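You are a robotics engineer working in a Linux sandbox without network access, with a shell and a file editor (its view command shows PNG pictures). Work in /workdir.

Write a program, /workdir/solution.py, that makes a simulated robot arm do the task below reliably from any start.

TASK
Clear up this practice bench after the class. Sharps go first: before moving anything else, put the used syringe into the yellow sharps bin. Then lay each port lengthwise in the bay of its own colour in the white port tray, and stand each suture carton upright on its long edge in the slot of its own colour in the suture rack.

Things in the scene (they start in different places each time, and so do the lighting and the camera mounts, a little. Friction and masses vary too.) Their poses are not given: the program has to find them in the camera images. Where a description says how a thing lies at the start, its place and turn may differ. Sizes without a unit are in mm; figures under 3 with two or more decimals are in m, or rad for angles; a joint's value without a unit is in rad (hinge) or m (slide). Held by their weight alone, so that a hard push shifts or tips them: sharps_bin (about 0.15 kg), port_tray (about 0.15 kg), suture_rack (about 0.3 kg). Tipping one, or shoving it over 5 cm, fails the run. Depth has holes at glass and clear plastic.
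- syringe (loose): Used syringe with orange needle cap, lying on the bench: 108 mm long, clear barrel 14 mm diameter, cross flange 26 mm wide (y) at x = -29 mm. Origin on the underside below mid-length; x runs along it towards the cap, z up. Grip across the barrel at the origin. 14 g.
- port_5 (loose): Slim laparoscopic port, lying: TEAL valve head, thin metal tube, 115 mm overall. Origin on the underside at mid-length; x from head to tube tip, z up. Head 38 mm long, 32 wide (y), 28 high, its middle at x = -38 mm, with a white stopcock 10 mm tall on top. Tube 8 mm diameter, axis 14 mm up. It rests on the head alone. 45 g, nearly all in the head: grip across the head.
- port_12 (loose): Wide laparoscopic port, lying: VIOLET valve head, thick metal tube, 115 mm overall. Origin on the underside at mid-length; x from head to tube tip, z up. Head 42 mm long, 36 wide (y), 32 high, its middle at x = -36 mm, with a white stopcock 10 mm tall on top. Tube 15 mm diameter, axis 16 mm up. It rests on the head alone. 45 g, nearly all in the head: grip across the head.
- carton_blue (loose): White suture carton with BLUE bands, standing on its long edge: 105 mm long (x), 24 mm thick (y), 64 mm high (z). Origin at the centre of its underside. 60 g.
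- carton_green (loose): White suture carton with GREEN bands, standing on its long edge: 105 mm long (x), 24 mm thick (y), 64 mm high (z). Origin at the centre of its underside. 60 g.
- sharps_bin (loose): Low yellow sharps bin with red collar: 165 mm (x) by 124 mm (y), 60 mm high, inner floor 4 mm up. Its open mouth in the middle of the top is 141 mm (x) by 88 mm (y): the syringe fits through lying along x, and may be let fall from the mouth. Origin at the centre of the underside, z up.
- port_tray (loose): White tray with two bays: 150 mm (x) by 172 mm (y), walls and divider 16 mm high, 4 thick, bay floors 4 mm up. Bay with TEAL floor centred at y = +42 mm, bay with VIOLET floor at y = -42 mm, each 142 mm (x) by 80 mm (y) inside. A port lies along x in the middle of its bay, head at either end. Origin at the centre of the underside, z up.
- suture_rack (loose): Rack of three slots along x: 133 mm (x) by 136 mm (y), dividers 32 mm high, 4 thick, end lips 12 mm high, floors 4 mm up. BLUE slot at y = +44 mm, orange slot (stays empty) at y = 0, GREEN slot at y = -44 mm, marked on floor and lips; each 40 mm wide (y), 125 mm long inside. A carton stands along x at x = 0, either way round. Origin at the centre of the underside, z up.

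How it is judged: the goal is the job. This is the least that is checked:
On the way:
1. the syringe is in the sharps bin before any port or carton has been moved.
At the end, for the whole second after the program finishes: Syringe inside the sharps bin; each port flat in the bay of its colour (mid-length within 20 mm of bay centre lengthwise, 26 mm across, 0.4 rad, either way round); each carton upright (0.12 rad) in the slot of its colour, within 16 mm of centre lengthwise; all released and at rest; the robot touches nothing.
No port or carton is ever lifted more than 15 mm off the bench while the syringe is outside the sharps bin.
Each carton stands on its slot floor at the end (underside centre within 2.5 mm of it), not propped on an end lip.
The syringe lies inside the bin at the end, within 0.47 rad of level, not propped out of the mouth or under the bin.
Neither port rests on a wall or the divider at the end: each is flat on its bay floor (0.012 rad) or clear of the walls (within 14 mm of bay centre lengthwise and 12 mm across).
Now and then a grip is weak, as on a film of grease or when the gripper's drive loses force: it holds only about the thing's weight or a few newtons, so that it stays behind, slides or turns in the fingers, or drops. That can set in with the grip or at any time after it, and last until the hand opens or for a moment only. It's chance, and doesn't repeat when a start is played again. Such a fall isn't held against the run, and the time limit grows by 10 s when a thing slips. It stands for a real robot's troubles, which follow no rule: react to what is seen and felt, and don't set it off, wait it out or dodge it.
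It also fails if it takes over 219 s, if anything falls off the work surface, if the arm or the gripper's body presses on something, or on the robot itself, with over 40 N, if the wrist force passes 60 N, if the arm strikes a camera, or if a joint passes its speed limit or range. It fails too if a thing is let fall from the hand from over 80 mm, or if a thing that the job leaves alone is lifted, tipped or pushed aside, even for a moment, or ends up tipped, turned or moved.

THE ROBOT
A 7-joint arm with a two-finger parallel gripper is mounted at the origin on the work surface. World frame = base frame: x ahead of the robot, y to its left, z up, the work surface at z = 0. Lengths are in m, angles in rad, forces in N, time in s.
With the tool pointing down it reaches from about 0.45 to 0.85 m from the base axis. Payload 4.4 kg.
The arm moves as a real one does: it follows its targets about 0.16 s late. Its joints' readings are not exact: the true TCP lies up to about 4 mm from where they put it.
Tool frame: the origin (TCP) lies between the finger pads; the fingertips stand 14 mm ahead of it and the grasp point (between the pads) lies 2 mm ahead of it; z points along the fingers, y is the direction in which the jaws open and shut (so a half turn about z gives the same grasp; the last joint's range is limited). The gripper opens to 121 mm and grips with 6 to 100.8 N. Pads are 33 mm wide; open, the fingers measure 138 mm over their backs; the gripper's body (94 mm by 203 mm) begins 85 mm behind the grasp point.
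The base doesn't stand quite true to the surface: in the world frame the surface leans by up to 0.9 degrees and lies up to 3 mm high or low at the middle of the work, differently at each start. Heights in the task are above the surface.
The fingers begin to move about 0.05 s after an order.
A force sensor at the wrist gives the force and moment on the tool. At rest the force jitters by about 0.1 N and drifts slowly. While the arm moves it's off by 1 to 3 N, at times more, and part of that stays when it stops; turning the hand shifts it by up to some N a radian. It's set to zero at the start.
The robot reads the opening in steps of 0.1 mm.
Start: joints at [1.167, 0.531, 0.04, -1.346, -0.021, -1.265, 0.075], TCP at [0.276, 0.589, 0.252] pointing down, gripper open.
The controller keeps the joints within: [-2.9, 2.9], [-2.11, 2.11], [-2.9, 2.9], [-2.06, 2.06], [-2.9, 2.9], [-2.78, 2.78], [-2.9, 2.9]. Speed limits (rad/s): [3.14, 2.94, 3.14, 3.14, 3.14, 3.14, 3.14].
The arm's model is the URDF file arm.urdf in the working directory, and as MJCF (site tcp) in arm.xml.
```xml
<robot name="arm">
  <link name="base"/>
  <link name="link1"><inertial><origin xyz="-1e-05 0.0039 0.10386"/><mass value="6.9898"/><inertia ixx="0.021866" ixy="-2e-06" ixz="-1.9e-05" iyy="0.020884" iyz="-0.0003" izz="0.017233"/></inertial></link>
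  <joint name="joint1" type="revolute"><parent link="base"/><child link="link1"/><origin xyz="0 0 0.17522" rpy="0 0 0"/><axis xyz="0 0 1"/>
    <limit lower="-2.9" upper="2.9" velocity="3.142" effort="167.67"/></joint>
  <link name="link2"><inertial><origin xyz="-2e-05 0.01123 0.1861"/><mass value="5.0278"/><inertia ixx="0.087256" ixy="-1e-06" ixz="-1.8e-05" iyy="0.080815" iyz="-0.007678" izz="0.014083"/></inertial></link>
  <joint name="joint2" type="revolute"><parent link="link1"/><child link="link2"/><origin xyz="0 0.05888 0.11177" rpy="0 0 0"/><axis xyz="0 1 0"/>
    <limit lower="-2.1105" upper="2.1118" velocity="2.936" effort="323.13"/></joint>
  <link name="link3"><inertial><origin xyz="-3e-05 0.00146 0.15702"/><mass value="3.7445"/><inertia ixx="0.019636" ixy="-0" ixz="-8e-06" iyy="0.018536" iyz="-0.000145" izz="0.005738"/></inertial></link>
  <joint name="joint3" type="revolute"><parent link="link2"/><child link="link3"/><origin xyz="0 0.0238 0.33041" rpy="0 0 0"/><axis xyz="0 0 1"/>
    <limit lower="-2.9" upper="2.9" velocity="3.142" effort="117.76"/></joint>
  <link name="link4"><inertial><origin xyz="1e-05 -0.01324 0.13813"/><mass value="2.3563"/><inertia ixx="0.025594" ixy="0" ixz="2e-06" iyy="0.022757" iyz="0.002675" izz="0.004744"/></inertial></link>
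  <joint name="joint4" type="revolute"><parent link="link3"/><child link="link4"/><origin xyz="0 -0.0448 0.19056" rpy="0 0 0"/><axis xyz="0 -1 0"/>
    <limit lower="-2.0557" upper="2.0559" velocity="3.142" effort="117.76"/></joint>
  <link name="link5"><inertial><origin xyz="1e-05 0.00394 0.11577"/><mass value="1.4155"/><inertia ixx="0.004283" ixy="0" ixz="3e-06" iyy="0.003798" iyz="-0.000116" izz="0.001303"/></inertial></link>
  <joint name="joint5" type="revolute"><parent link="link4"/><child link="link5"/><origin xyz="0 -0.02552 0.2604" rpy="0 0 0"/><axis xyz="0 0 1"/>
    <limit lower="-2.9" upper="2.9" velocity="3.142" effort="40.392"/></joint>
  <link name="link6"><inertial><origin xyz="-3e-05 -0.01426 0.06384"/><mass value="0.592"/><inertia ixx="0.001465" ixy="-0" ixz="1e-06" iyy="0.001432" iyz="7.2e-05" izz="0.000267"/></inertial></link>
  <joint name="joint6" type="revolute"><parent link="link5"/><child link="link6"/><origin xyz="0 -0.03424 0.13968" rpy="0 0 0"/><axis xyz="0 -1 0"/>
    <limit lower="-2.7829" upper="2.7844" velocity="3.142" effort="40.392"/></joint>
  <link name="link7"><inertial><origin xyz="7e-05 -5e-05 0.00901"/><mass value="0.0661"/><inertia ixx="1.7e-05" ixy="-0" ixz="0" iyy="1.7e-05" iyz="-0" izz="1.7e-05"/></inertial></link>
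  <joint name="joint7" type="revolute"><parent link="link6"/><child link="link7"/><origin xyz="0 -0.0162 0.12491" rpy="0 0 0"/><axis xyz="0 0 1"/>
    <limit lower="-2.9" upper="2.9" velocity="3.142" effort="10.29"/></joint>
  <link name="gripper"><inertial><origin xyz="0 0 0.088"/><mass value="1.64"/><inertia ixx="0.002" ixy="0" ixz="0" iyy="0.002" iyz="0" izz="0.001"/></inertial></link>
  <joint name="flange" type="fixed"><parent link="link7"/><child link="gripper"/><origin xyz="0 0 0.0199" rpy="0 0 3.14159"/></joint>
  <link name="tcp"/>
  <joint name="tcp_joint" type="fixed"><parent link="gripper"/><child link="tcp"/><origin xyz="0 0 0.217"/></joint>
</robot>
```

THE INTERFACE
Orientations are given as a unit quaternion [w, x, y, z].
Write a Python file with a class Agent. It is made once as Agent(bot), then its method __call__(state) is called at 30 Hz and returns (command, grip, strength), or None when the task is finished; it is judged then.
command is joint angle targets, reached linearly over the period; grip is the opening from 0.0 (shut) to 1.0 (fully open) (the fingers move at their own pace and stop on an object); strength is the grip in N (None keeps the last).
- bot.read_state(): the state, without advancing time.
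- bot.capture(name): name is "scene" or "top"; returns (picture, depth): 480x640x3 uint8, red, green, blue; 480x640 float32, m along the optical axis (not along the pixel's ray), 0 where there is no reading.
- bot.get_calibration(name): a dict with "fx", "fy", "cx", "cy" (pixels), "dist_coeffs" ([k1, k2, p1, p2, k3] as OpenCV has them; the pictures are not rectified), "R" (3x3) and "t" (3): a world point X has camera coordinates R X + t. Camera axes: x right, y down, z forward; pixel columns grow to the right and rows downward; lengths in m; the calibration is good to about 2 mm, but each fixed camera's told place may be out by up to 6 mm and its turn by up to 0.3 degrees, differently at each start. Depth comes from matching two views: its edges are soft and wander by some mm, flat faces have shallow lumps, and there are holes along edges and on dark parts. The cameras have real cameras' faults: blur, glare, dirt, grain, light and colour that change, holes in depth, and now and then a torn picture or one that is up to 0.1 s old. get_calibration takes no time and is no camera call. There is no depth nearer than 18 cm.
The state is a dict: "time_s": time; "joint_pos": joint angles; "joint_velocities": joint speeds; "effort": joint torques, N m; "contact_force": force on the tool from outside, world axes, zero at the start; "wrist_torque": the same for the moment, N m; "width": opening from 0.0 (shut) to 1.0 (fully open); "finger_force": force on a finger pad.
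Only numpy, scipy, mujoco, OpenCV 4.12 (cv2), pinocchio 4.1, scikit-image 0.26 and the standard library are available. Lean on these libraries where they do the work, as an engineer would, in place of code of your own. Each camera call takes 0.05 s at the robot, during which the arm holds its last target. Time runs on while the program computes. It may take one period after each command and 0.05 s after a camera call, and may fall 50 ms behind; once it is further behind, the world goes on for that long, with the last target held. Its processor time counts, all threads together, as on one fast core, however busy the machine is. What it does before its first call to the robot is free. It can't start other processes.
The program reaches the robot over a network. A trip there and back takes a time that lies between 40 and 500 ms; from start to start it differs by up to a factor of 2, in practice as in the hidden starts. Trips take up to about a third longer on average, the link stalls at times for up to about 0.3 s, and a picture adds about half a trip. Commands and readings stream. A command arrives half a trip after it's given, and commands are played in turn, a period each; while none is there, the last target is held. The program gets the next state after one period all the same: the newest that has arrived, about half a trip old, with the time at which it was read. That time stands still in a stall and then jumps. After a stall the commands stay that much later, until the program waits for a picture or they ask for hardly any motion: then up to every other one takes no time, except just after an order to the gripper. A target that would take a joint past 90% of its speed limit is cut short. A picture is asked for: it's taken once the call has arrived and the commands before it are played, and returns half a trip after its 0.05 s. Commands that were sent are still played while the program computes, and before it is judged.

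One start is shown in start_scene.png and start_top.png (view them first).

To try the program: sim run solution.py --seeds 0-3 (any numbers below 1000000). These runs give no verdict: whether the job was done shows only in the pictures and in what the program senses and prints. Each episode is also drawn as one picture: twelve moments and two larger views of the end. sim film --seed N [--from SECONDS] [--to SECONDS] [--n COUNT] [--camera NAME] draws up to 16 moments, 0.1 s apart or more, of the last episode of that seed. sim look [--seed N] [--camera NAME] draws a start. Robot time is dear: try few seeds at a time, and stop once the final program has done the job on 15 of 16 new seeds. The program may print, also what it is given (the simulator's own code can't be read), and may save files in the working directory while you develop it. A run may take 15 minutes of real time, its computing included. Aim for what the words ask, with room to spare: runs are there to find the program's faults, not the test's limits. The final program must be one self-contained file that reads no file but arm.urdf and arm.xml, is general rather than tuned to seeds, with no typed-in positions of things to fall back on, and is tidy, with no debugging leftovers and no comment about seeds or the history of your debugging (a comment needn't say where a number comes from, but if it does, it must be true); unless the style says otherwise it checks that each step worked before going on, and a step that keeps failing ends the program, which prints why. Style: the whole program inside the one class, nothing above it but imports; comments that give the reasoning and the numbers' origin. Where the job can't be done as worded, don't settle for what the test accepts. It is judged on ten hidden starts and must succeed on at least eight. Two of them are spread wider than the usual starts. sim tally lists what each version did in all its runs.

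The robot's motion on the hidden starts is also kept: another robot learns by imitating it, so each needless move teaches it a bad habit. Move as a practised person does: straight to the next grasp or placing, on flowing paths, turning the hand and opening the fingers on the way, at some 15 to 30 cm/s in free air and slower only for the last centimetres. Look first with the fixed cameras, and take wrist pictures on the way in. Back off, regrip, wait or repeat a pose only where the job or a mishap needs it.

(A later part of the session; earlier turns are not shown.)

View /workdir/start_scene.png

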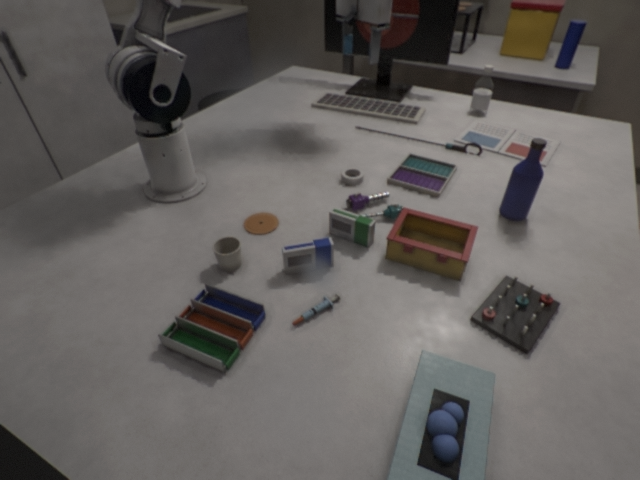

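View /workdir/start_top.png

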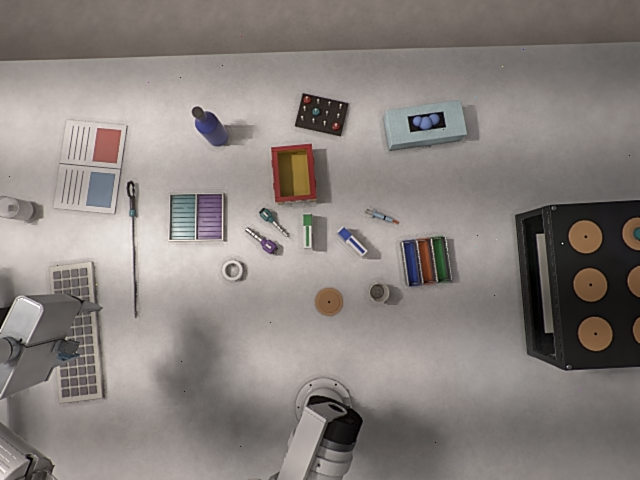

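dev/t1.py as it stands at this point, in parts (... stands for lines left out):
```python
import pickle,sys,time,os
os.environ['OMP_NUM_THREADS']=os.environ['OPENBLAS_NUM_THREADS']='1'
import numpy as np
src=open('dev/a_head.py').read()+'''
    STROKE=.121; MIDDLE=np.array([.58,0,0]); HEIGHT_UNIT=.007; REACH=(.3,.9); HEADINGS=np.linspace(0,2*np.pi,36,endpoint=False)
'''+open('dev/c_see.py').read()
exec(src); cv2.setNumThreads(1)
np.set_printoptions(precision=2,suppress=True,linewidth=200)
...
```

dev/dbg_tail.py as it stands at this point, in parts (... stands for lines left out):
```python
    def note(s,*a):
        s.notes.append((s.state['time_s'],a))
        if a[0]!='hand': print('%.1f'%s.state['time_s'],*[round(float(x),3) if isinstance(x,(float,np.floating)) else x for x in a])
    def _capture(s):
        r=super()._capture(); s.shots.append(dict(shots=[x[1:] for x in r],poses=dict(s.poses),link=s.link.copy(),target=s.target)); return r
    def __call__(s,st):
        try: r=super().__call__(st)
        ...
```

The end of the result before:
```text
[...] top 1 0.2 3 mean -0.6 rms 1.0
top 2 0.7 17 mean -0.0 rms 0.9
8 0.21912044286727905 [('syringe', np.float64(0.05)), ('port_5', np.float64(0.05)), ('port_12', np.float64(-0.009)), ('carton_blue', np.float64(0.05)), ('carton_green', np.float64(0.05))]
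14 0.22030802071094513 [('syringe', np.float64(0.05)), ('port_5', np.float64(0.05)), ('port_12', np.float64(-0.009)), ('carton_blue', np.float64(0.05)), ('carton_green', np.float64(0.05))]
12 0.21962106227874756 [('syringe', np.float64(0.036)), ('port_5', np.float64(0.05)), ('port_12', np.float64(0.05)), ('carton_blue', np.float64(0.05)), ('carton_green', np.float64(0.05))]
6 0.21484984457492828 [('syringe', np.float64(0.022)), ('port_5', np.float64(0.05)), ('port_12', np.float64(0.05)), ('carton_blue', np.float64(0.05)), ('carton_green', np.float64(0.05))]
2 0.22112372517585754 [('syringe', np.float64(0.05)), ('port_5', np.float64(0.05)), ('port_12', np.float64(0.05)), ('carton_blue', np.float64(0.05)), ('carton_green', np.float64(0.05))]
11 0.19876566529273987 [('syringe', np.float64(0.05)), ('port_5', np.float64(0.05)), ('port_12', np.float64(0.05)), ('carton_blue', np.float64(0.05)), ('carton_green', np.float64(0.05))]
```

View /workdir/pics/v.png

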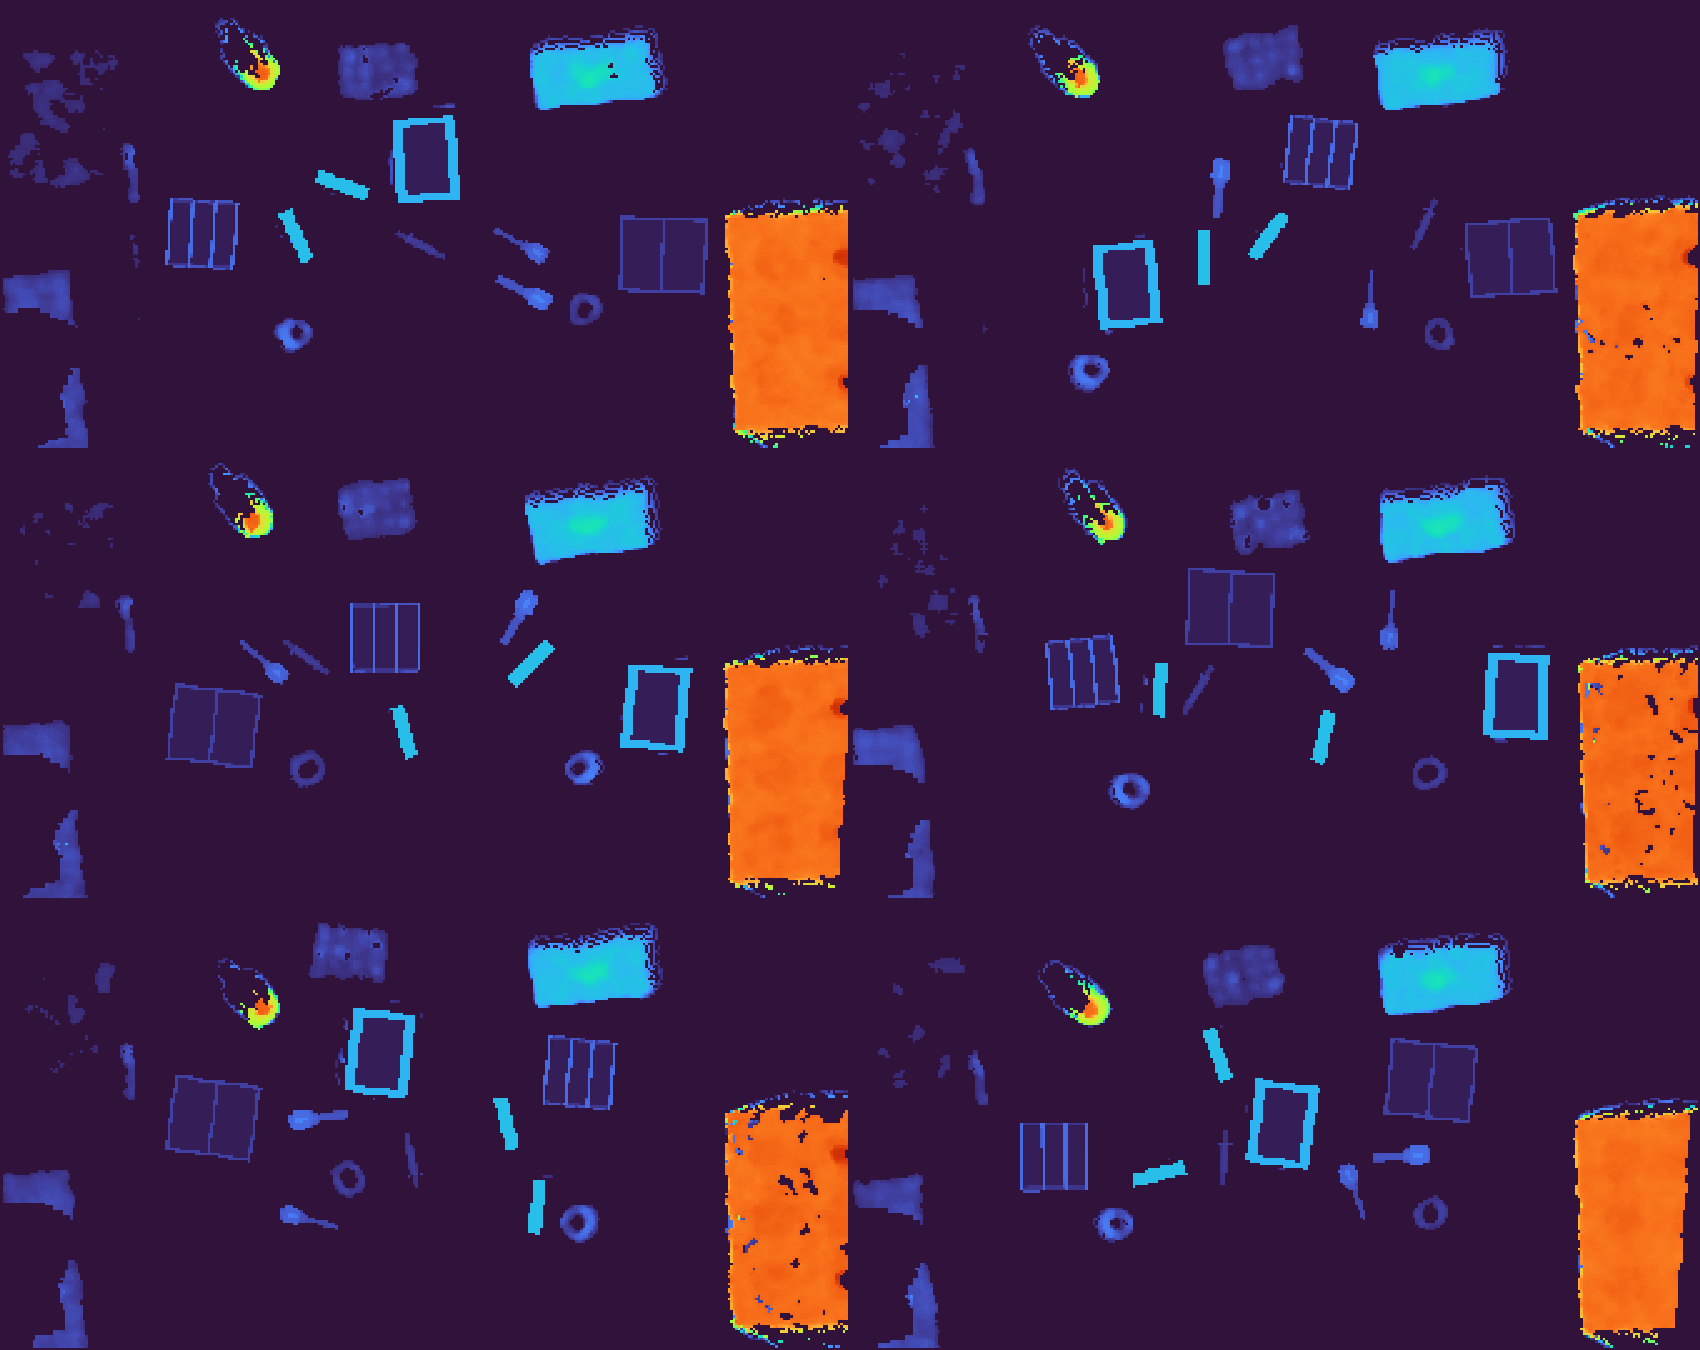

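```bash
cd /workdir; cat > dev/b_job.py <<'E'

    # ------------------------------------------------------------------ the job

    def _job(self):
        self._first_look()
        tries = dict.fromkeys(self.ITEMS, 0)
        while True:
            waiting = [name for name in self.ITEMS if name not in self.placed]
            if not waiting and not self.unchecked:
                return
            plan = (yield from self._choose(["syringe"] if "syringe" in waiting else waiting)) if waiting else None
            # Nothing else is touched until the syringe has been seen in the bin.
            if plan is None or ("syringe" in self.unchecked and not plan.shows_syringe):
                yield from self._inspect()
                continue
            # Righting a fallen thing takes up to four moves; as many again are allowed for slips.
            tries[plan.name] += 1
            if tries[plan.name] > 8:
                raise RuntimeError(f"{plan.name} is still not in its place after 8 tries")
            if (yield from self._pick(plan)):
                yield from self._place(plan)

    def _choose(self, names):
        """The next move: the one that starts the shortest round, unless a neighbour crowds it."""
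        def route(order):
            stops = [self.target[:2]]
            for name in order:
                stops += [self.poses[name][:2, 3], self._home(name)[:2, 3]]
            return np.linalg.norm(np.diff(stops, axis=0), axis=1).sum()

        plans = []
        for name in names:
            plan = self._plan(name)
            if plan is not None:
                state = {"joint_pos": plan.joints, "width": plan.opening / self.STROKE}
                plan.shows_syringe = "syringe" in self.unchecked and bool(self._cameras_on("syringe", state))
                plan.cost += min(route(order) for order in itertools.permutations(names) if order[0] == name) / self.SPEED
                plan.cost += 2 * ("syringe" in self.unchecked and not plan.shows_syringe)
                plans.append(plan)
            yield
        if not plans:
            raise RuntimeError(f"there is no room or reach to move {' or '.join(names)}")
        # Planning has used part of the time that the fingers need to let go of the last thing.
        yield from self._wait(0.2 - len(names) * self.PERIOD)
        return min(plans, key=lambda plan: plan.cost)

    def _pick(self, plan):
        """Go to a thing and grip it. After any trouble, look again and return False."""
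        name, heights = plan.name, self._obstacles()
        boxes = self._hand_boxes(max(self.opening, plan.opening))
        self.note("pick", name, plan.grasp, "open", plan.opening, "to", plan.release, plan.cost)  #DEV
        if not self.hand_seen_close:
            # The fingertips must pass 3.5 mm over the bench, which needs the hand measured on the spot.
            hover = plan.grasp.copy()
            hover[2] = max(hover[2] + 0.025, self._safe_height(hover[None], self._hand_boxes(plan.opening), heights)[0] + 0.012)
            yield from self._follow(self._arch(hover, boxes, heights, 0.012), opening=plan.opening, landing=0.4)
            yield from self._wait(0.2)
            self._look(self.cameras)
            self.hand_seen_close = True
        if (yield from self._follow(self._arch(plan.grasp, boxes, heights, 0.015), self._felt, plan.opening, 0.2)):
            return (yield from self._recover(name, "was not reached, the hand met something"))
        yield from self._wait(0.1)
        # One picture checks what was put down before. It is taken while the fingers shut, except
        # that they stay open until the syringe has been seen in the bin.
        if "syringe" not in self.unchecked:
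            self.opening = 0.0
            yield
        amiss = self._check(self._look(self._best_camera()), self.unchecked) if self.unchecked else None
        if amiss or "syringe" in self.unchecked:
            yield from self._let_go(plan.opening)
            return (yield from self._recover(amiss or "syringe", "was not seen in its place"))
        for _ in range(3):
            self.opening = 0.0
            yield from self._await(lambda: self.state["finger_force"] > 2 or self._width() < plan.width + 0.002, 2.0)
            yield from self._await(lambda: self.state["finger_force"] > 0.9 * self.STRENGTH, 0.3)
            self.note("grip", self._width() * 1000, self.state["finger_force"])  #DEV
            if not -0.003 < self._width() - plan.width < 0.003 + plan.stopcock:
                break
            if self.state["finger_force"] > 0.7 * self.STRENGTH:
                return True
            print(f"The grip on {name} feels weak; gripping again")
            yield from self._let_go(plan.opening)
        yield from self._let_go(plan.opening)
        return (yield from self._recover(name, "was not gripped firmly"))

    def _place(self, plan):
        """Carry the gripped thing to its release pose, feeling for it all the way, and let go."""
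        name, held = plan.name, self._width()
        # Ordered only just narrower than the thing, the fingers cannot snap shut above it if it
        # slides out on the way down, and then be driven onto it before the loss is reported.
        self.opening = min(held, plan.width + plan.stopcock) - 0.002
        start = self.poses.pop(name)
        boxes, heights = self._hand_boxes(held, self._apply(plan.held, self.hull[name])), self._obstacles()
        # 25 mm to spare under the load is about as far as it can slide without leaving the fingers.
        for margin in (0.025, 0.05):
            path = self._arch(plan.release, boxes, heights, margin, 0.02)
            trouble = yield from self._follow(path, lambda: self._felt(held), landing=0.15)
            arrived = np.linalg.norm(self.target[:2] - plan.release[:2]) < 0.01
            if trouble != "met something" or arrived:
                break
            yield from self._follow(np.array([self.target, self.target + (0, 0, 0.03, 0, 0, 0)]))
            yield from self._await(lambda: not self._felt(), 1.0)
        else:
            raise RuntimeError(f"{name} keeps meeting something on its way")
        if not trouble:
            # The arm is 0.16 s behind its targets.
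            yield from self._wait(0.2)
            trouble = self._felt(held)
        self.note("release", name, trouble, self._width() * 1000, self.state["finger_force"], self.state["contact_force"])  #DEV
        self.opening = plan.release_opening
        if trouble == "slipped out":
            fallen = self._tool(self.state["joint_pos"]) @ plan.held
            stayed = np.linalg.norm((fallen - start)[:2, 3]) < 0.02
            self.poses[name] = start if stayed else fallen
            yield from self._recover(name, trouble, likely=stayed)
            return
        self.poses[name] = plan.goal
        if plan.home and not trouble:
            self.placed.add(name)
            self.unchecked.add(name)
        else:
            yield from self._wait(0.2)
            yield from self._recover(name, trouble or "was set down for a new grip")

    def _width(self):
        return self.state["width"] * self.STROKE

    def _felt(self, held=None):
        """Trouble that can be felt, if any. Free motion and gripping read up to 8 N at the wrist."""
        if held is not None and self._width() < held - 0.001 and self.state["finger_force"] < 0.5:
            return "slipped out"
        return "met something" if np.linalg.norm(self.state["contact_force"]) > 16 else None

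    def _let_go(self, opening):
        self.opening = opening
        yield
        yield from self._await(lambda: self._width() > opening - 0.003, 1.5)

    def _await(self, condition, patience):
        end = self.state["time_s"] + patience
        while not condition() and self.state["time_s"] < end:
            yield

    def _wait(self, seconds):
        for _ in range(round(seconds / self.PERIOD)):
            yield

    # ------------------------------------------------------------------ checking and recovering

    def _home(self, name):
        return self.poses[self.ITEMS[name].holder] @ self._pose(self.ITEMS[name].spot)

    def _at_home(self, name, pose):
        """Whether a pose is in place: tighter than the task asks, by more than the 2 mm error of seeing."""
        local = np.linalg.inv(self._home(name)) @ pose
        if name == "syringe":
            middle = self._apply(local, self.ITEMS[name].middle)
            return (abs(middle) < (0.06, 0.055, 0.025)).all() and abs(local[2, 0]) < 0.35
        return (abs(local[:3, 3]) < (0.008, 0.009, 0.002)).all() and local[2, 2] > 0.997 and abs(local[1, 0]) < 0.2

    def _in_sight(self, camera, points, state, name=None):
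        """Which points lie in a camera's picture clear of the arm and, for a thing's own points, of other things."""
        self._stage(self.poses, state)
        eye, pixels = camera.pose[:3, 3].copy(), self._project(camera, points)
        clear = (self._cast(eye, points - eye, arm=True)[2] == 0) & ((pixels > 5) & (pixels < (635, 475))).all(1)
        if name is not None:
            clear &= np.isin(self._cast(eye, points - eye)[2], (0, self.model.body(name).id))
        return clear

    def _cameras_on(self, name, state, pose=None):
        """The cameras that see nearly the whole length of a thing."""
        low, high = self.extent[name].min(0), self.extent[name].max(0)
        spine = (low + high) / 2 + np.outer(np.linspace(-0.45, 0.45, 7), (high - low) * (1, 0, 0))
        points = self._apply(self.poses[name] if pose is None else pose, spine)
        return [camera for camera in self.cameras if self._in_sight(camera, points, state, name).sum() >= 6]

    def _best_camera(self):
        """The camera that sees most of the unchecked things, the syringe before all, as a list."""
        state = {"joint_pos": self.joints, "width": self.state["width"]}
        votes = [camera.name for name in self.unchecked
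                 for camera in self._cameras_on(name, state) * (9 if name == "syringe" else 1)]
        return [max(self.cameras, key=lambda camera: votes.count(camera.name))]

    def _refit(self, name, views):
        """A thing's fit from its last pose in the views that show it, or None if none does."""
        views = [view for view in views if any(view.camera is camera for camera in self._cameras_on(name, view.state))]
        return self._fit(name, self.poses[name], views) if views else None

    def _check(self, views, names):
        """Tick off the things seen in place. Returns one that is in view but not in place, if any."""
        for name in sorted(names):
            fit = self._refit(name, views)
            if fit is not None:
                self.note("check", name, fit.score, (np.linalg.inv(self._home(name)) @ fit.pose)[:2, 3] * 1000)  #DEV
                if fit.score < self.MATCH or not self._at_home(name, fit.pose):
                    return name
                self.poses[name] = fit.pose
                self.unchecked.discard(name)
        return None

    def _inspect(self):
        """Lift the hand to where the unchecked things show, and check all that is in view."""
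        before = len(self.unchecked)
        yield from self._wait(0.2)
        yield from self._step_aside(lambda state: np.mean([bool(self._cameras_on(name, state)) for name in self.unchecked]))
        amiss = self._check(self._look(self.cameras), self.placed)
        if amiss:
            yield from self._recover(amiss, "was not seen in its place")
        elif len(self.unchecked) == before:
            yield from self._recover(min(self.unchecked), "is out of sight", likely=False)

    def _step_aside(self, shown):
        """Take the hand to the nearest place where `shown`, a share from 0 to 1, is high."""
        # At 0.15 m the fingertips clear a thing that has landed on its end.
        here = self.target
        places = [here[:2]] + [here[:2] + 0.12 * np.array([np.cos(way), np.sin(way)]) for way in np.arange(6) * np.pi / 3]
        places += [0.55 * np.array([np.cos(bearing), np.sin(bearing)]) for bearing in np.arange(-0.8, 1.21, 0.25)]
        best, least = None, np.inf
        for place in sorted(places, key=lambda place: np.linalg.norm(place - here[:2])):
            distance, bearing = np.linalg.norm(place - here[:2]), np.arctan2(place[1], place[0])
            if distance > least:
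                break
            target = np.r_[place, max(here[2], 0.15), np.clip(here[3], bearing - 2.5, bearing + 2.5), 0, 0]
            joints = self._trace(here, self.joints, target)
            if joints is not None:
                cost = distance + 3 * (1 - shown({"joint_pos": joints, "width": self.opening / self.STROKE}))
                best, least = (target, cost) if cost < least else (best, least)
        if best is None:
            raise RuntimeError("the arm has no way out of the cameras' view")
        boxes, heights = self._hand_boxes(self.opening), self._obstacles()
        best[2] = max(best[2], self._safe_height(best[None], boxes, heights)[0] + 0.02)
        yield from self._follow(self._arch(best, boxes, heights, 0.02, 0.03), landing=0.6)
        yield from self._wait(0.2)

    def _recover(self, name, what, likely=True):
        """Find a thing again, and any neighbours that it may have knocked. `likely` says that it
        is probably still at its last pose. Returns False, for the step that has failed."""
        print(f"{name} {what}; looking for it")
        last, lost = self.poses[name], {name}
        nearby = {other for other, pose in self.poses.items() if np.linalg.norm((pose - last)[:2, 3]) < 0.2} - lost
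        spots = self.grid[::8, ::8][self.within[::8, ::8]]
        spots = np.c_[spots, np.zeros(len(spots))]
        # Where it may be: mostly within some 10 cm, and less so wherever the top camera has looked.
        chance = np.exp(-np.linalg.norm(spots[:, :2] - last[:2, 3], axis=1) ** 2 / 0.02) + 1e-3

        def shown(state):
            if likely and self._cameras_on(name, state, last):
                return 1.0
            return chance[self._in_sight(self.cameras[0], spots, state)].sum() / chance.sum()

        hints = {name: last}
        for _ in range(4):
            yield from self._step_aside(shown)
            views = self._look(self.cameras)
            for other in lost:
                self.poses.pop(other, None)
            for other in sorted(nearby):
                fit = self._refit(other, views)
                if fit is not None:
                    nearby.remove(other)
                    if fit.score < self.MATCH:
                        hints[other] = self.poses.pop(other)
                        lost.add(other)
                    elif abs(self._apply(fit.pose - self.poses[other], self.extent[other])).max() > 0.005:
                        self.poses[other] = fit.pose
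            for other in sorted(lost, key=list(self.extent).index):
                pose = self._find(other, views, hints[other])
                if pose is not None:
                    self.poses[other] = pose
                    lost.remove(other)
            # A thing that is where it was expected has knocked nothing.
            if not lost and (not nearby or np.linalg.norm((self.poses[name] - last)[:3, 3]) < 0.015):
                break
            chance[self._in_sight(self.cameras[0], spots, views[0].state)] *= 0.02
            likely = False
        if lost:
            raise RuntimeError(f"{' and '.join(sorted(lost))} cannot be found")
        self.placed = {item for item in self.ITEMS if self._at_home(item, self.poses[item])}
        self.unchecked = (self.unchecked | nearby) & self.placed - {name}
        return False

    # ------------------------------------------------------------------ planning a move

    def _plan(self, name):
        """The cheapest way to move a thing on, or None. Costs are roughly seconds."""
        heights = self._obstacles(name)
        around = self._standing(heights, self.poses[name][:2, 3])
        best = None
        for grip in sorted(self._grips(name), key=lambda grip: grip.cost):
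            if best is not None and grip.cost > best.cost - best.release_cost + 0.5:
                break
            # Open as wide as leaves the same room inside the fingers as outside, up to 15 mm each.
            room, spare = -1.0, 0.0
            for trial in (0.015, 0.011, 0.008, 0.006, 0.004):
                trial = min(trial, (self.STROKE - grip.width) / 2)
                if trial > room:
                    boxes = self._hand_boxes(grip.width + 2 * (trial + grip.stopcock))
                    room, spare = max((room, spare), (min(trial, self._clearance(grip.grasp, boxes, around)), trial))
            grip.opening = grip.width + 2 * (spare + grip.stopcock)
            grip.cost += 400 * max(0, 0.008 - room)
            if room < -0.001 or (best is not None and grip.cost > best.cost):
                continue
            grip.joints = self._trace(self.target, self.joints, grip.grasp)
            if grip.joints is not None and self._add_release(grip, heights) and (best is None or grip.cost < best.cost):
                best = grip
        return best

    @staticmethod
    def _top(pose):
        """The thing's own axis that points most nearly up, as a signed unit vector."""
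        axis = abs(pose[2, :3]).argmax()
        return np.eye(3)[axis] * np.sign(pose[2, axis])

    def _next_turn(self, name, top):
        """Towards upright by quarter turns about the jaws' axis: that axis and the next one on top.
        A port on its side cannot be gripped lengthwise, so it goes by way of standing on its cap."""
        x, _, z = np.eye(3)
        if top[1]:
            return (2, x) if name.startswith("port") else (0, z)
        return (1, x) if top[2] < 0 else (1, z)

    def _corner_drop(self, tilt):
        """How far the lowest corner of a tilted 33 mm wide finger lies under the TCP."""
        return self.TIP * np.cos(tilt) + 0.0165 * abs(np.sin(tilt))

    def _headings(self, heading, place):
        """The equivalent headings, half a turn apart, that the last joint can reach at a place."""
        bearing = np.arctan2(place[1], place[0])
        nearest = bearing + (heading - bearing + np.pi / 2) % np.pi - np.pi / 2
        return [turned for turned in nearest + np.pi * np.arange(-1, 2) if abs(turned - bearing) < 2.85]

    def _grips(self, name):
        """Ways to grip a thing as it lies: to take it home, to turn it over, or, as a last resort,
        only to move it to where there is room for one of those."""
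        item, pose = self.ITEMS[name], self.poses[name]
        middle, half = self._apply(pose, item.middle), np.array(item.half)
        if name == "syringe":
            # It is round, so its roll is of no account.
            pose = self._pose(middle, y=-np.arcsin(pose[2, 0]), z=self._heading(pose)) @ self._pose(-np.array(item.middle))
            top = np.eye(3)[2]
            ways = [(0, 1, top)]
        else:
            top = self._top(pose)
            ways = [(0, *self._next_turn(name, top))]
            ways += [(8, jaw, top) for jaw in range(name.startswith("port"), 3) if not top[jaw] and (top[2] < 1 or jaw == 0)]
        lowest = self._floor(middle) + 0.003
        for base_cost, jaw, new_top in ways:
            # Shutting squares the thing up until the jaws' axis is level.
            axis = pose[:3, jaw]
            squared = self._pose(middle)
            squared[:3, :3] = Rotation.align_vectors(axis * (1, 1, 0), axis)[0].as_matrix()
            squared = squared @ self._pose(-middle) @ pose
            up, new_up, turning = squared[:3, :3] @ top, squared[:3, :3] @ new_top, new_top @ top < 1
            for heading in self._headings(np.arctan2(-axis[0], axis[1]), middle):
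                ahead = np.array([np.cos(heading), np.sin(heading), 0])
                lean = np.arctan2(new_up @ ahead, new_up[2])
                if turning:
                    # The quarter turn is shared between pick and release, with both fingertip corners off the bench.
                    options = [(cost, lean * share, middle + sum(way * max(0, 0.026 - abs(own) @ half) for way, own in ((up, top), (new_up, new_top))))
                               for cost, share in ((0, 0.5), (1, 0.35))]
                else:
                    # The pads take the top 29 mm at most, which keeps them over the rack's dividers.
                    depth = abs(top) @ half
                    tips = max(item.tips, 2 * depth - 0.029) - depth
                    slide = np.clip(half.sum() - depth - half[jaw] - 0.02, 0, 0.025)
                    options = [(abs(tilt - lean) * 4 + 40 * abs(shift) + 150 * lift, tilt,
                                middle + up * (tips + lift + self._corner_drop(tilt - lean)) + np.cross(np.cross(up, ahead), up) * shift)
                               for tilt in {np.clip(lean, -0.6, 0.6), lean / 2 - 0.3, lean / 2 + 0.3}
                               for shift in {0, slide, -slide} for lift in {0, 0.013 * (0.01 < depth < 0.02)}]
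                for cost, tilt, point in options:
                    grasp = np.r_[point[:2], max(point[2], lowest + self._corner_drop(tilt)), heading, tilt, 0]
                    held = np.linalg.inv(self._hand_pose(grasp)) @ squared
                    # A port's tube must not reach the hand's body, which starts 83 mm behind the TCP.
                    reaching = self._apply(held, self.hull[name])
                    if not ((reaching[:, 2] < -0.078) & (abs(reaching[:, 0]) < 0.036)).any():
                        yield SimpleNamespace(
                            name=name, grasp=grasp, held=held, width=2 * half[jaw], new_top=new_top, release_tilt=tilt - lean,
                            stopcock=0.01 * (jaw == 2 and name.startswith("port")), home=top[2] > 0 and jaw == 1,
                            cost=base_cost + cost + 0.25 * abs(heading - self.target[3]))

    def _add_release(self, grip, heights):
        """Complete a grip with its cheapest release, in its holder or on the bench; False if there is none."""
        name, item = grip.name, self.ITEMS[grip.name]
        if grip.home:
            # Beside something tall the hand's 203 mm body only fits if it leans sideways. The thing
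            # then rocks flat when let go, which a carton does from up to 0.36 rad and a port from 0.8.
            home, most = self._home(name), 0.25 if item.holder == "rack" else 0.5
            anchor, fall, spare = np.array([0, 0, 0.014]), item.fall, item.spare
            options = [(4 * abs(roll), home[:3, 3], heading, np.clip(grip.release_tilt, -0.45, 0.45), roll)
                       for heading in self._headings(self._heading(home), home[:3, 3])
                       for roll in np.linspace(-most, most, 11)]
            loose = self._obstacles(name, item.holder)
        else:
            anchor, fall, spare, loose = self.extent[name].mean(0), 0.0015, 0.008 + grip.stopcock, heights
            options = [(cost, spot, heading, grip.release_tilt, 0) for cost, spot in self._free_spots(heights, grip.grasp[:2])
                       for turn in np.arange(4) * np.pi / 4 for heading in self._headings(grip.grasp[3] + turn, spot)]
        grip.release_opening = min(grip.width + 2 * spare, self.STROKE)
        boxes = self._hand_boxes(grip.release_opening, self._apply(grip.held, self.hull[name]))
        following = self._next_turn(name, grip.new_top)[1]
        best, least = None, np.inf
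        for cost, spot, heading, tilt, roll in sorted((option[0] + 0.25 * abs(option[2] - grip.grasp[3]), tuple(option[1]), *option[2:]) for option in options):
            if cost >= least:
                break
            release = np.array([0, 0, 0, heading, tilt, roll])
            turned = self._hand_pose(release)
            goal = turned @ grip.held
            fingers = min(self._apply(turned, middle)[2] - abs(turned[2, :3]) @ half for middle, half in boxes[:2])
            release[:2] = spot[:2] - self._apply(goal, anchor)[:2]
            release[2] = spot[2] + max(fall - self._apply(goal, self.hull[name])[:, 2].min(), 0.003 - fingers)
            goal[:3, 3] += release[:3]
            # The next turn needs the hand to lean the way that axis points, and it cannot lean towards the base.
            cost += 10 * max(0, -(goal[:2, :3] @ following) @ spot[:2] / np.hypot(*spot[:2]) - 0.1) * (following @ grip.new_top < 1)
            around = self._standing(heights, release[:2])
            body_room = self._clearance(release, boxes[2:-1], around)
            cost += 500 * max(0, 0.012 - body_room)
            if (cost < least and body_room > 0.002 and self._clearance(release, boxes[:2], around) > -0.001
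                    and self._clearance(release, boxes[-1:], self._standing(loose, release[:2])) > 0
                    and self._trace(grip.grasp, grip.joints, release) is not None):
                best, least = (release, goal), cost
        if best is None:
            return False
        grip.release, grip.goal = best[0], self._settled(name, best[1])
        grip.release_cost, grip.cost = least, grip.cost + least
        return True

    def _free_spots(self, heights, near):
        """A few places on the bare bench with room for a thing and the fingers, each with a cost."""
        room = ndimage.distance_transform_edt(heights == 0) * self.CELL
        radius = np.linalg.norm(self.grid, axis=2)
        cost = 4 * np.linalg.norm(self.grid - near, axis=2) + 100 * np.maximum(0, 0.09 - room)
        cost[(radius < 0.5) | (radius > 0.7) | (abs(self.grid[..., 1]) > 0.42)] = np.inf
        spots = []
        for _ in range(3):
            cell = np.unravel_index(cost.argmin(), cost.shape)
            spots.append((cost[cell], np.r_[self.grid[cell], 0]))
            cost[np.linalg.norm(self.grid - self.grid[cell], axis=2) < 0.1] = np.inf
        return spots

    def _floor(self, point):
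        """The height of what a thing would lie on at a point: a holder's 4 mm floor or the bench."""
        return 0.004 * any((abs(self._apply(np.linalg.inv(self.poses[name]), point)) < self.extent[name].max(0))[:2].all()
                           for name in self.HOLDERS if name in self.poses)

    def _settled(self, name, pose):
        """The nearest pose in which a thing lies flat on the bench or a holder's floor."""
        middle, top = self.extent[name].mean(0), self._top(pose)
        if name == "syringe":
            flat = self._pose(z=self._heading(pose))
        else:
            flat = np.eye(4)
            flat[:3, :3] = Rotation.align_vectors((0, 0, 1), pose[:3, :3] @ top)[0].as_matrix() @ pose[:3, :3]
        place = self._apply(pose, middle)
        flat[:2, 3] = (place - self._apply(flat, middle))[:2]
        flat[2, 3] = self._floor(place) - self._apply(flat, self.hull[name])[:, 2].min()
        return flat

    # ------------------------------------------------------------------ finding things

    def _capture(self, cameras):
        shots = [(camera, *self.bot.capture(camera.name), self.bot.read_state()) for camera in cameras]
        self.state = shots[-1][-1]
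        return shots

    def _look(self, cameras):
        """Take pictures, and use the hand in them to correct the link to the arm."""
        views = [self._develop(*shot) for shot in self._capture(cameras)]
        for view in views:
            self._measure_hand(view)
        self._sync_target()
        return views

    def _first_look(self):
        """Find the bench and all the things, bring the cameras to agree, and map the clutter."""
        for _ in range(3):
            self.cameras = [self._make_camera(name) for name in self.CAMERAS]
            self.poses = {}
            shots = self._capture(self.cameras)
            for camera, _, depth, _ in shots:
                self._level(camera, depth)
            views = [self._develop(*shot) for shot in shots]
            plan = self._plan_view(views[0], self._view_features(views[0]))
            # The holders are big enough to be matched in the scene camera before it is corrected.
            for names, used, blurs in ((self.HOLDERS, views[:1], (4, 3, 2, 1.5, 1)), (self.ITEMS, views, (1.5, 1, 1))):
                for name in names:
                    fits = [self._fit(name, pose, used) for pose in self._candidates(name, np.eye(4), plan, 4, 0.15)]
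                    fit = max(fits, key=lambda fit: fit.worth, default=None)
                    self.note("first", name, [round(f.score, 2) for f in fits], fit.score) if fit.score < 0.85 else 0  #DEV
                    if fit is not None and fit.score > self.MATCH:
                        self.poses[name] = self._fit(name, fit.pose, views[:1], blurs=(1, 1)).pose
                self._register(views[1], blurs)
            if len(self.poses) == len(self.extent):
                break
        else:
            raise RuntimeError(f"{' and '.join(sorted(set(self.extent) - set(self.poses)))} cannot be found")
        for name in self.extent:
            self.poses[name] = self._fit(name, self.poses[name], views, blurs=(1, 1)).pose
        self._start_link()
        for view in views:
            self._measure_hand(view)
        self._sync_target()
        self._map_clutter(views[0])

    def _draw_all(self, view):
        """The whole of a view as the models would have it: features, and masks round things and arm."""
        def enlarged(image, grow=0):
            image = cv2.resize(image.astype(np.float32), (640, 480))
            return cv2.dilate(image, np.ones((grow, grow))) > 0 if grow else image

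        self._stage(self.poses, view.state)
        eye = view.camera.pose[:3, 3].copy()
        rays = cv2.resize(view.camera.rays, (320, 240)) @ view.camera.pose[:3, :3].T
        points, rgb, body = self._cast(eye, rays)
        arm = self._cast(eye, rays[::2, ::2], arm=True)[2] > 0
        features = self._features(enlarged(rgb), enlarged(points[..., 2]), np.ones((480, 640), np.float32), 0.8, 1.4)
        return features, enlarged(body > 0, 7), enlarged(arm, 9)

    def _map_clutter(self, view):
        """Keep the look and the heights of everything that is neither the arm nor one of the job's things."""
        _, things, arm = self._draw_all(view)
        self.background = self._view_features(view) * ~(things | arm)[..., None]
        # The median removes speckle; what is left under 8 mm is the noise of the bare bench.
        depth = cv2.medianBlur(view.depth, 5)
        points = self._cloud(view.camera, depth)[(depth > 0) & ~things & ~arm]
        points = points[points[:, 2] > 0.008]
        # Flat things show only by colour. They get a token height, so that nothing is set down on them.
        self.clutter = 0.002 * (np.linalg.norm(self._plan_view(view, self.background)[:2], axis=0) > 3)
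        np.maximum.at(self.clutter, self._cells(points), points[:, 2])
        self.clutter[[0, -1]] = self.clutter[:, [0, -1]] = 0

    def _find(self, name, views, hint):
        """Search for a thing that may lie any way up and on anything. Returns its pose, or None."""
        # Search only what is new: neither a known thing, nor the arm, nor there from the start.
        seen = self._view_features(views[0])
        drawn, things, arm = self._draw_all(views[0])
        change = seen - np.where(things[..., None], drawn, self.background)
        new = (cv2.blur(np.linalg.norm(change * (0.5, 0.5, 1), axis=2), (3, 3)) > 1) & ~arm
        plan = self._plan_view(views[0], np.dstack([seen[..., :2], change[..., 2]]) * new[..., None])
        rests = [np.eye(4)]
        if name in self.ITEMS and name != "syringe":
            rests += [self._pose(x=turn * np.pi / 2) for turn in (1, 2, 3)] + [self._pose(y=turn * np.pi / 2) for turn in (1, 3)]
        starts = [hint, self._settled(name, hint)]
        for rest in rests:
            corners = self._apply(rest, self.extent[name])
            rest = self._pose(np.r_[-corners.mean(0)[:2], -corners[:, 2].min()]) @ rest
            starts += self._candidates(name, rest, plan, 3, 0.25)
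        # A quick fit sorts the starts; the best few are then freed to tilt.
        fits = sorted((self._fit(name, pose, views, (0, 1, 2, 5), (3, 2.5, 2, 1.5)) for pose in starts), key=lambda fit: -fit.worth)
        fits = [self._fit(name, fit.pose, views, range(6), (2, 2, 1.5, 1.5, 1, 1, 1)) for fit in fits[:5]]
        flat = [self._fit(name, self._settled(name, fit.pose), views, blurs=(1.5, 1, 1)) for fit in fits]
        # Lying flat is far likelier than a slight tilt, and upright than any other way up.
        for fit in flat:
            fit.worth *= 1.1 if fit.pose[2, 2] > 0.9 else 1.07
        best = max(flat if name in self.HOLDERS else flat + fits, key=lambda fit: fit.worth)
        self.note("find", name, best.score, best.pose[:3, 3] * 1000, best.pose[2, :3], [(f.pose[2, :3].round(1).tolist(), round(f.worth)) for f in flat + fits])  #DEV
        # Seen only in part, or by the scene camera alone where it was not expected, it may be misjudged.
        cameras = [camera.name for camera in self._cameras_on(name, views[0].state, best.pose)]
        expected = abs(self._apply(best.pose - hint, self.extent[name])).max() < 0.02
        return best.pose if best.score > self.MATCH and ("top" in cameras or (cameras and expected)) else None
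E
python - <<'E'
def rep(s,a,b):
    assert s.count(a)==1,(a,s.count(a)); return s.replace(a,b)
s=open('dev/a_head.py').read()
i=s.index('    # From the task. `spot`'); j=s.index('    # The gripper, from the task')
s=s[:i]+'''    # From the task: `spot` is where the thing's origin belongs in its holder, `middle` the centre of
    # the part to grip and `half` that part's half sizes. Chosen: `tips` is the fingertips' least
    # height over the underside (well below the barrel's axis on the syringe), `fall` the gap left
    # under it at release, and `spare` how far each jaw opens in the holder.
    ITEMS = {
        "syringe": SimpleNamespace(holder="bin", spot=(0, 0, 0.004), middle=(0.003, 0, 0.007),
                                   half=(0.03, 0.007, 0.007), tips=0.0035, fall=0.014, spare=0.012),
        "port_5": SimpleNamespace(holder="tray", spot=(0, 0.042, 0.004), middle=(-0.038, 0, 0.014),
                                  half=(0.019, 0.016, 0.014), tips=0.006, fall=0.0015, spare=0.006),
        "port_12": SimpleNamespace(holder="tray", spot=(0, -0.042, 0.004), middle=(-0.036, 0, 0.016),
                                   half=(0.021, 0.018, 0.016), tips=0.006, fall=0.0015, spare=0.006),
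        "carton_blue": SimpleNamespace(holder="rack", spot=(0, 0.044, 0.004), middle=(0, 0, 0.032),
                                       half=(0.0525, 0.012, 0.032), tips=0.005, fall=0.0015, spare=0.014),
        "carton_green": SimpleNamespace(holder="rack", spot=(0, -0.044, 0.004), middle=(0, 0, 0.032),
                                        half=(0.0525, 0.012, 0.032), tips=0.005, fall=0.0015, spare=0.014)}

'''+s[j:]
s=rep(s,'STRENGTH = 14.0','STRENGTH = 12.0')
s=rep(s,"(x, y, z, heading, tilt about the jaws' axis).","(x, y, z, heading, tilt about the jaws' axis, roll).")
s=rep(s,'''    HEADINGS =''','''    # Things score 0.8 to 0.97 where they are, and under 0.4 where they are not.
    MATCH = 0.62
    HEADINGS =''')
i=s.index('        self.cameras = ['); j=s.index('        self.job =')
s=s[:i]+'''        radius = np.linalg.norm(self.grid, axis=2)
        self.within = (radius > self.REACH[0]) & (radius < self.REACH[1])
        self.cameras = self.background = self.clutter = None
        self.poses = {}         # where each thing was last seen or put
        self.footprints = {}    # each thing's heights on the plan grid, with the pose they are for
        self.placed = set()     # things put in their place
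        self.unchecked = set()  # those of them not yet seen there
        self.link, self.doubt = np.zeros(14), None
        self.hand_seen_close = False
        self.state = self.joints = self.target = None
        self.opening = self.STROKE
'''+s[j:]
open('dev/a_head.py','w').write(s)

s=open('dev/c_see.py').read()
s=rep(s,'self.extent = {}','self.hull, self.extent = {}, {}')
s=rep(s,'''                corners += [low, high]
''','''                corners += itertools.product(*zip(low, high))
            self.hull[name] = np.array(corners)
''')
s=rep(s,'''        self.data = mujoco.MjData(self.model)
''','''        self.data = mujoco.MjData(self.model)
        self.shoulder = self.model.body("link1").pos.copy()
''')
s=rep(s,'''    # ------------------------------------------------------------------ matching''','''    def _view_features(self, view):
        return self._features(view.rgb, view.height, view.valid, 0.7, 0.7)

    # ------------------------------------------------------------------ matching''')
s=rep(s,'''    def _plan_view(self, view):
        """The view's features laid out on the plan grid, as if seen from straight above."""
        features = self._features(view.rgb, view.height, view.valid, 0.7, 0.7)
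''','''    def _plan_view(self, view, features):
        """A view's features laid out on the plan grid, as if seen from straight above."""
''')
s=rep(s,'''Returns the pose, its
        information matrix, a match score (1 is perfect, 0 no trace) and the share in sight.''','''Returns the pose, a match
        score (1 is perfect, 0 no trace) and a worth, which also grows with how much it explains.''')
s=rep(s,'''                drawings.append((drawn, seen, used, (own & patch.open).sum() / own.sum()))
''','')
s=rep(s,'''                error = got - want * scale
''','''                error = got - want * scale
                drawings.append((patch, used, want * scale, got, scale))
''')
s=rep(s,'''                    drawings.append(None)
''','')
s=rep(s,'''            pose = moved @ self._pose(-centre) @ pose
''','''            pose = moved @ self._pose(-centre) @ pose
            # Nothing sinks into the bench; 3 mm allows for round parts being bounded by boxes.
            pose[2, 3] -= min(0, self._apply(pose, self.hull[name])[:, 2].min() + 0.003)
''')
i=s.index('        sums, in_sight ='); j=s.index('    def _cells')
s=s[:i]+'''        sums, explained = np.full((3, 3), 1e-6), 0.0
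        for patch, used, want, got, scale in drawings:
            empty = self._draw(patch, others, blurs[-1])[0][used] * scale
            known = np.c_[np.ones((len(got), 2)), patch.valid[used]]
            added, left = (want - empty) * known, np.clip(got - empty, -12, 12) * known
            sums += [(added * left).sum(0), (added ** 2).sum(0), (left ** 2).sum(0)]
            explained += (np.log1p(left ** 2 / 4) - np.log1p((left - added) ** 2 / 4)).sum()
        both, added, left = sums[:, :2].sum(1)
        colour = both / np.sqrt(added * (left + 0.03 * added))
        height = 2 * sums[0, 2] / (sums[1, 2] + sums[2, 2]) if drawings else 0.0
        # Colour says little about a port on a floor of its own colour, and then counts for less.
        share = np.clip(added / (added + sums[1, 2]), 0.2, 0.6)
        score = float(np.clip(colour, 0, 1) ** share * np.clip(height, 0, 1) ** (1 - share))
        return SimpleNamespace(pose=pose, score=score, worth=max(explained, 0.0) * score)

'''+s[j:]
s=rep(s,'''    def _candidates(self, name, rest, plan, count):
        """The best few places and headings for a resting pose, by correlation over the plan."""''','''    def _candidates(self, name, rest, plan, count, spread):
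        """Poses for a way of resting, by correlation over the plan: the best `count`, if they score
        within `spread` of the very best."""''')
s=rep(s,'''        x, y = self.grid.transpose(2, 0, 1)
        within = (np.hypot(x, y) > self.REACH[0]) & (np.hypot(x, y) < self.REACH[1])
''','')
s=rep(s,'np.nonzero(within &','np.nonzero(self.within &')
s=rep(s,'.reshape(3, len(rows), -1)','.reshape(3, len(rows), template[0, 0, ::stride, ::stride].size)')
i=s.index('        score = colour + 2 * both[2]')
s=s[:i]+'''        score = colour / 2 + both[2] / (seen[2] + drawn[2])
        found, least = [], max(0.25, score.max(initial=0) - spread)
        while len(found) < count and score.max(initial=0) > least:
            cell, turn = np.unravel_index(score.argmax(), score.shape)
            found.append(self._pose((*self.grid[rows[cell], columns[cell]], 0), z=self.HEADINGS[turn]) @ rest)
            close = np.hypot(rows - rows[cell], columns - columns[cell]) < 6
            score[np.ix_(close, np.cos(self.HEADINGS - self.HEADINGS[turn]) > -0.3)] = 0
        return found
'''
open('dev/c_see.py','w').write(s)

s=open('dev/d_cal.py').read()
s=rep(s,'def _register(self, views, names, blurs)','def _register(self, view, blurs)')
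s=rep(s,'''        camera = views[1].camera
        rows, gaps = [], []
        for name in names:
            fit = self._fit(name, self.poses[name], views[1:], blurs=blurs)
            if fit.score > 0.8 and fit.in_sight > 0.7:
''','''        camera, rows, gaps = view.camera, [], []
        for name in self.poses:
            fit = self._fit(name, self.poses[name], [view], blurs=blurs)
            if fit.score > 0.8 and self._in_sight(camera, self._apply(fit.pose, self.extent[name].mean(0)[None]), view.state, name)[0]:
''')
s=rep(s,'''        self.shoulder = self.model.body("link1").pos.copy()
''','')
s=rep(s,'''        # A face seen at a glancing angle is smeared by the wandering of depth edges.
''','''        # A face reads to about 1 mm: worse at a glancing angle, and far out from the middle of the work.
''')
s=rep(s,'''            self._correct_link((body[:3, :3].T @ rows)[good], offset[good], 0.0008 / np.sqrt(facing[good]) + 0.0002 / facing[good] ** 2)''',
'''            spreads = 0.0006 + 0.0003 / facing[good] + 0.005 * max(0, np.linalg.norm(body[:3, 3] - self.MIDDLE) - 0.5)
            self._correct_link((body[:3, :3].T @ rows)[good], offset[good], spreads)''')
s=rep(s,'x=np.pi, y=target[4]','x=np.pi + target[5], y=target[4]')
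s=rep(s,'0, 1.2) ** 2','0, 1.05) ** 2')
s=rep(s,'def _solve(self, target, joints, steps=3)','def _solve(self, target, joints, margin)')
s=rep(s,'''None if out of range.
''','''None if it is out of
        reach or within `margin` of a joint's limit.
''')
s=rep(s,'for _ in range(steps):','for _ in range(8):')
s=rep(s,'''        inside = (abs(joints) < self.model.jnt_range[:, 1] - 0.025).all()
''','''        # A straight elbow or wrist (joints 4 and 6 at zero) is singular.
        inside = (abs(joints) < self.model.jnt_range[:, 1] - margin).all() and max(joints[3], joints[5]) < -6 * margin
''')
i=s.index('    def _reach'); j=s.index('    def _sync_target')
s=s[:i]+'''    def _trace(self, start, joints, goal):
        """The joints at `goal` if the arm can get there from `start` by a raised path, else None."""
        line = self._line(start, goal, 10)
        line[:, 2] = np.maximum(line[:, 2], 0.11)
        for target in (*line, goal):
            joints = self._solve(target, joints, 0.025)
            if joints is None:
                break
        return joints

    @staticmethod
    def _line(start, goal, count):
        """Targets from start to goal. Turning starts and ends gently, and the way bows outwards
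        where it would pass near the base."""
        share = np.linspace(0, 1, count)
        line = start + share[:, None] * (goal - start)
        line[:, 3:] = start[3:] + (share ** 2 * (3 - 2 * share))[:, None] * (goal - start)[3:]
        radius = np.hypot(line[:, 0], line[:, 1])
        bow = max(0, min(radius[0], radius[-1], 0.52) - radius.min())
        line[:, :2] *= (1 + bow * 4 * share * (1 - share) / radius)[:, None]
        return line

'''+s[j:]
i=s.index('        heading = np.arctan2(pose[0, 1]'); j=s.index('    def _hand_boxes')
s=s[:i]+'''        roll, tilt, heading = Rotation.from_matrix(pose[:3, :3] * (1, -1, -1)).as_euler("xyz")
        if self.target is not None:
            heading += 2 * np.pi * np.round((self.target[3] - heading) / (2 * np.pi))
        self.target = np.r_[pose[:3, 3], heading, tilt, roll]

'''+s[j:]
s=rep(s,'''"""Fingers, body and any load as''','''"""Fingers, body, wrist and any load as''')
s=rep(s,'''((0.047, 0, -0.105), (0.018, 0.018, 0.022))]''','''((0.047, 0, -0.105), (0.018, 0.018, 0.022)),
                  ((0, 0, -0.35), (0.08, 0.08, 0.08))]''')
i=s.index('    def _obstacles'); j=s.index('    def _footprint')
s=s[:i]+'''    def _obstacles(self, *without):
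        """Height of whatever stands on each plan cell: clutter as seen, things as modelled."""
        heights = self.clutter.copy()
        for name, pose in self.poses.items():
            if name not in without:
                if name not in self.footprints or self.footprints[name][0] is not pose:
                    self.footprints[name] = pose, self._footprint(name, pose)
                np.maximum(heights, self.footprints[name][1], out=heights)
        return heights

'''+s[j:]
i=s.index('    def _clearance'); j=s.index('    def _safe_height')
s=s[:i]+'''    def _standing(self, heights, place):
        """The tops of the columns round a place that stand higher than the holders' floors."""
        window = tuple(slice(max(cell - 70, 0), cell + 70) for cell in self._cells(place))
        standing = heights[window] > 0.005
        return np.c_[self.grid[window][standing], heights[window][standing]]

    def _clearance(self, target, boxes, columns):
        """The least distance, up to 20 mm, from the hand's boxes to the bench's standing columns."""
        pose, least = self._hand_pose(target), 0.02
        for middle, half in boxes:
            centre, span = self._apply(pose, middle), abs(pose[:3, :3]) @ half
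            near = columns[(abs(columns[:, :2] - centre[:2]) < span[:2] + 0.02).all(1) & (columns[:, 2] > centre[2] - span[2] - 0.02)]
            # Each column is tried at several levels, since the box may be tilted.
            points = np.vstack([np.minimum(near, (np.inf, np.inf, centre[2] + level * span[2])) for level in (-1, -0.8, -0.55, -0.25, 0.2)])
            outside = abs((points - centre) @ pose[:3, :3]) - half
            least = (np.linalg.norm(np.maximum(outside, 0), axis=1) + np.minimum(outside.max(1), 0)).min(initial=least)
        return least

'''+s[j:]
i=s.index('        start, share = self.target, np.linspace(0, 1, 60)'); j=s.index('        floor = self._safe_height(line')
s=s[:i]+'''        start, share = self.target, np.linspace(0, 1, 50)
        line, span = self._line(start, goal, len(share)), np.linalg.norm((goal - start)[:2])
        if span < 0.008 and abs(goal - start)[3:].max() < 0.05:
            return line
'''+s[j:]
s=rep(s,'''        ends = np.maximum(floor[[0, -1]], line[[0, -1], 2])
        ends = np.maximum(ends, [floor[:4].max(), floor[-4:].max()])
''','''        ends = np.array([floor[:4].max(), floor[-4:].max()])
''')
s=rep(s,'''        floor[[0, -1]] = np.maximum(floor[[0, -1]], line[[0, -1], 2] + rise)
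''','''        floor[[0, -1]] = np.maximum(floor[[0, -1]], line[[0, -1], 2] + rise)
''')
i=s.index('        index, pace, trouble = 0.0')
s=s[:i]+'''        index, pace, trouble = 0.0, 1.0, None
        aside = min(0.01, np.linalg.norm((path[-1] - path[0])[:2]) / 2)
        while index < len(targets) - 1 and pace > 0:
            # Where a joint would pass 2.2 rad/s, 70 % of its limit, the step is shortened.
            stride = pace
            for _ in range(3):
                target = at(targets, np.arange(len(targets)), index + stride)
                joints = self._solve(target, self.joints, 0.0)
                if joints is None:
                    raise RuntimeError(f"the hand's path leaves the arm's range at {np.round(target, 3)}")
                excess = abs(joints - self.joints).max() / (2.2 * self.PERIOD)
                if excess < 1.02:
                    break
                stride /= excess
            index, self.target, self.joints = index + stride, target, joints
            if opening is not None and np.linalg.norm(target[:2] - path[0, :2]) >= aside:
                self.opening = opening
            yield
            trouble = trouble or (watch() if watch else None)
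            if trouble:
                pace -= 0.34
        return trouble
'''
open('dev/d_cal.py','w').write(s)
s=open('dev/dbg_tail.py').read()
s=s.replace('def _capture(s):','def _capture(s,c):').replace('super()._capture()','super()._capture(c)').replace('shots=[x[1:] for x in r]','shots=[(x[0].name,*x[1:]) for x in r]')
open('dev/dbg_tail.py','w').write(s)
E
cat > dev/fake.py <<'E'
# kinematic dry run on recorded first pictures; later looks are skipped
import pickle,sys,time,os
os.environ['OMP_NUM_THREADS']=os.environ['OPENBLAS_NUM_THREADS']='1'
os.system('sh dev/build.sh'); exec(open('dev/dbg.py').read())
class Bot:
    def __init__(s,d): s.d=d; s.st=dict(d['state'])
    def get_calibration(s,n): return s.d['cal'][n]
    def capture(s,n): return s.d[n][0]
    def read_state(s): return dict(s.st)
class Dry(Agent):
    def _look(s,c): s.cams=c; return []
    def _check(s,v,names):
        for n in list(names):
            if any(c in [x.name for x in s.cams] for c in [x.name for x in s._cameras_on(n,s.state)]): s.unchecked.discard(n)
    def _pick(s,p): s.bot.w=p.width; return (yield from super()._pick(p))
    def _inspect(s): print('   inspect',s.unchecked); p=s.target; yield from super()._inspect(); print('   moved',(s.target-p)[:3])
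def dry(a,b):
    Q=[];T=[]; b.w=0; a.path=[]
    while 1:
        t=time.time(); r=_Base.__call__(a,dict(b.st)); T.append(time.time()-t)
        if r is None: break
        b.st['joint_pos']=r[0]; b.st['time_s']+=1/30; Q.append(r[0]); b.st['width']=max(r[1],b.w/.121); b.st['finger_force']=12.*(r[1]<b.w/.121); a.path.append(a.target)
    T=np.array(T); print('  time %.1f'%(len(Q)/30),abs(np.diff(Q,axis=0)).max(0)*30,T[T>.06],'zmax %.2f'%np.array(a.path)[120:-40,2].max())
if __name__=='__main__':
  for sd in range(int(sys.argv[1]),int(sys.argv[2])):
    b=Bot(pickle.load(open(f'data/s{sd}.pkl','rb'))); a=Dry(b); a.note=lambda *x:print('  ',*x) if x[0] in('pick','first') else 0; print(sd); dry(a,b)
E
python dev/fake.py 0 16 2>&1 | sed 's/\(\.[0-9]\{3\}\)[0-9]*/\1/g'
```

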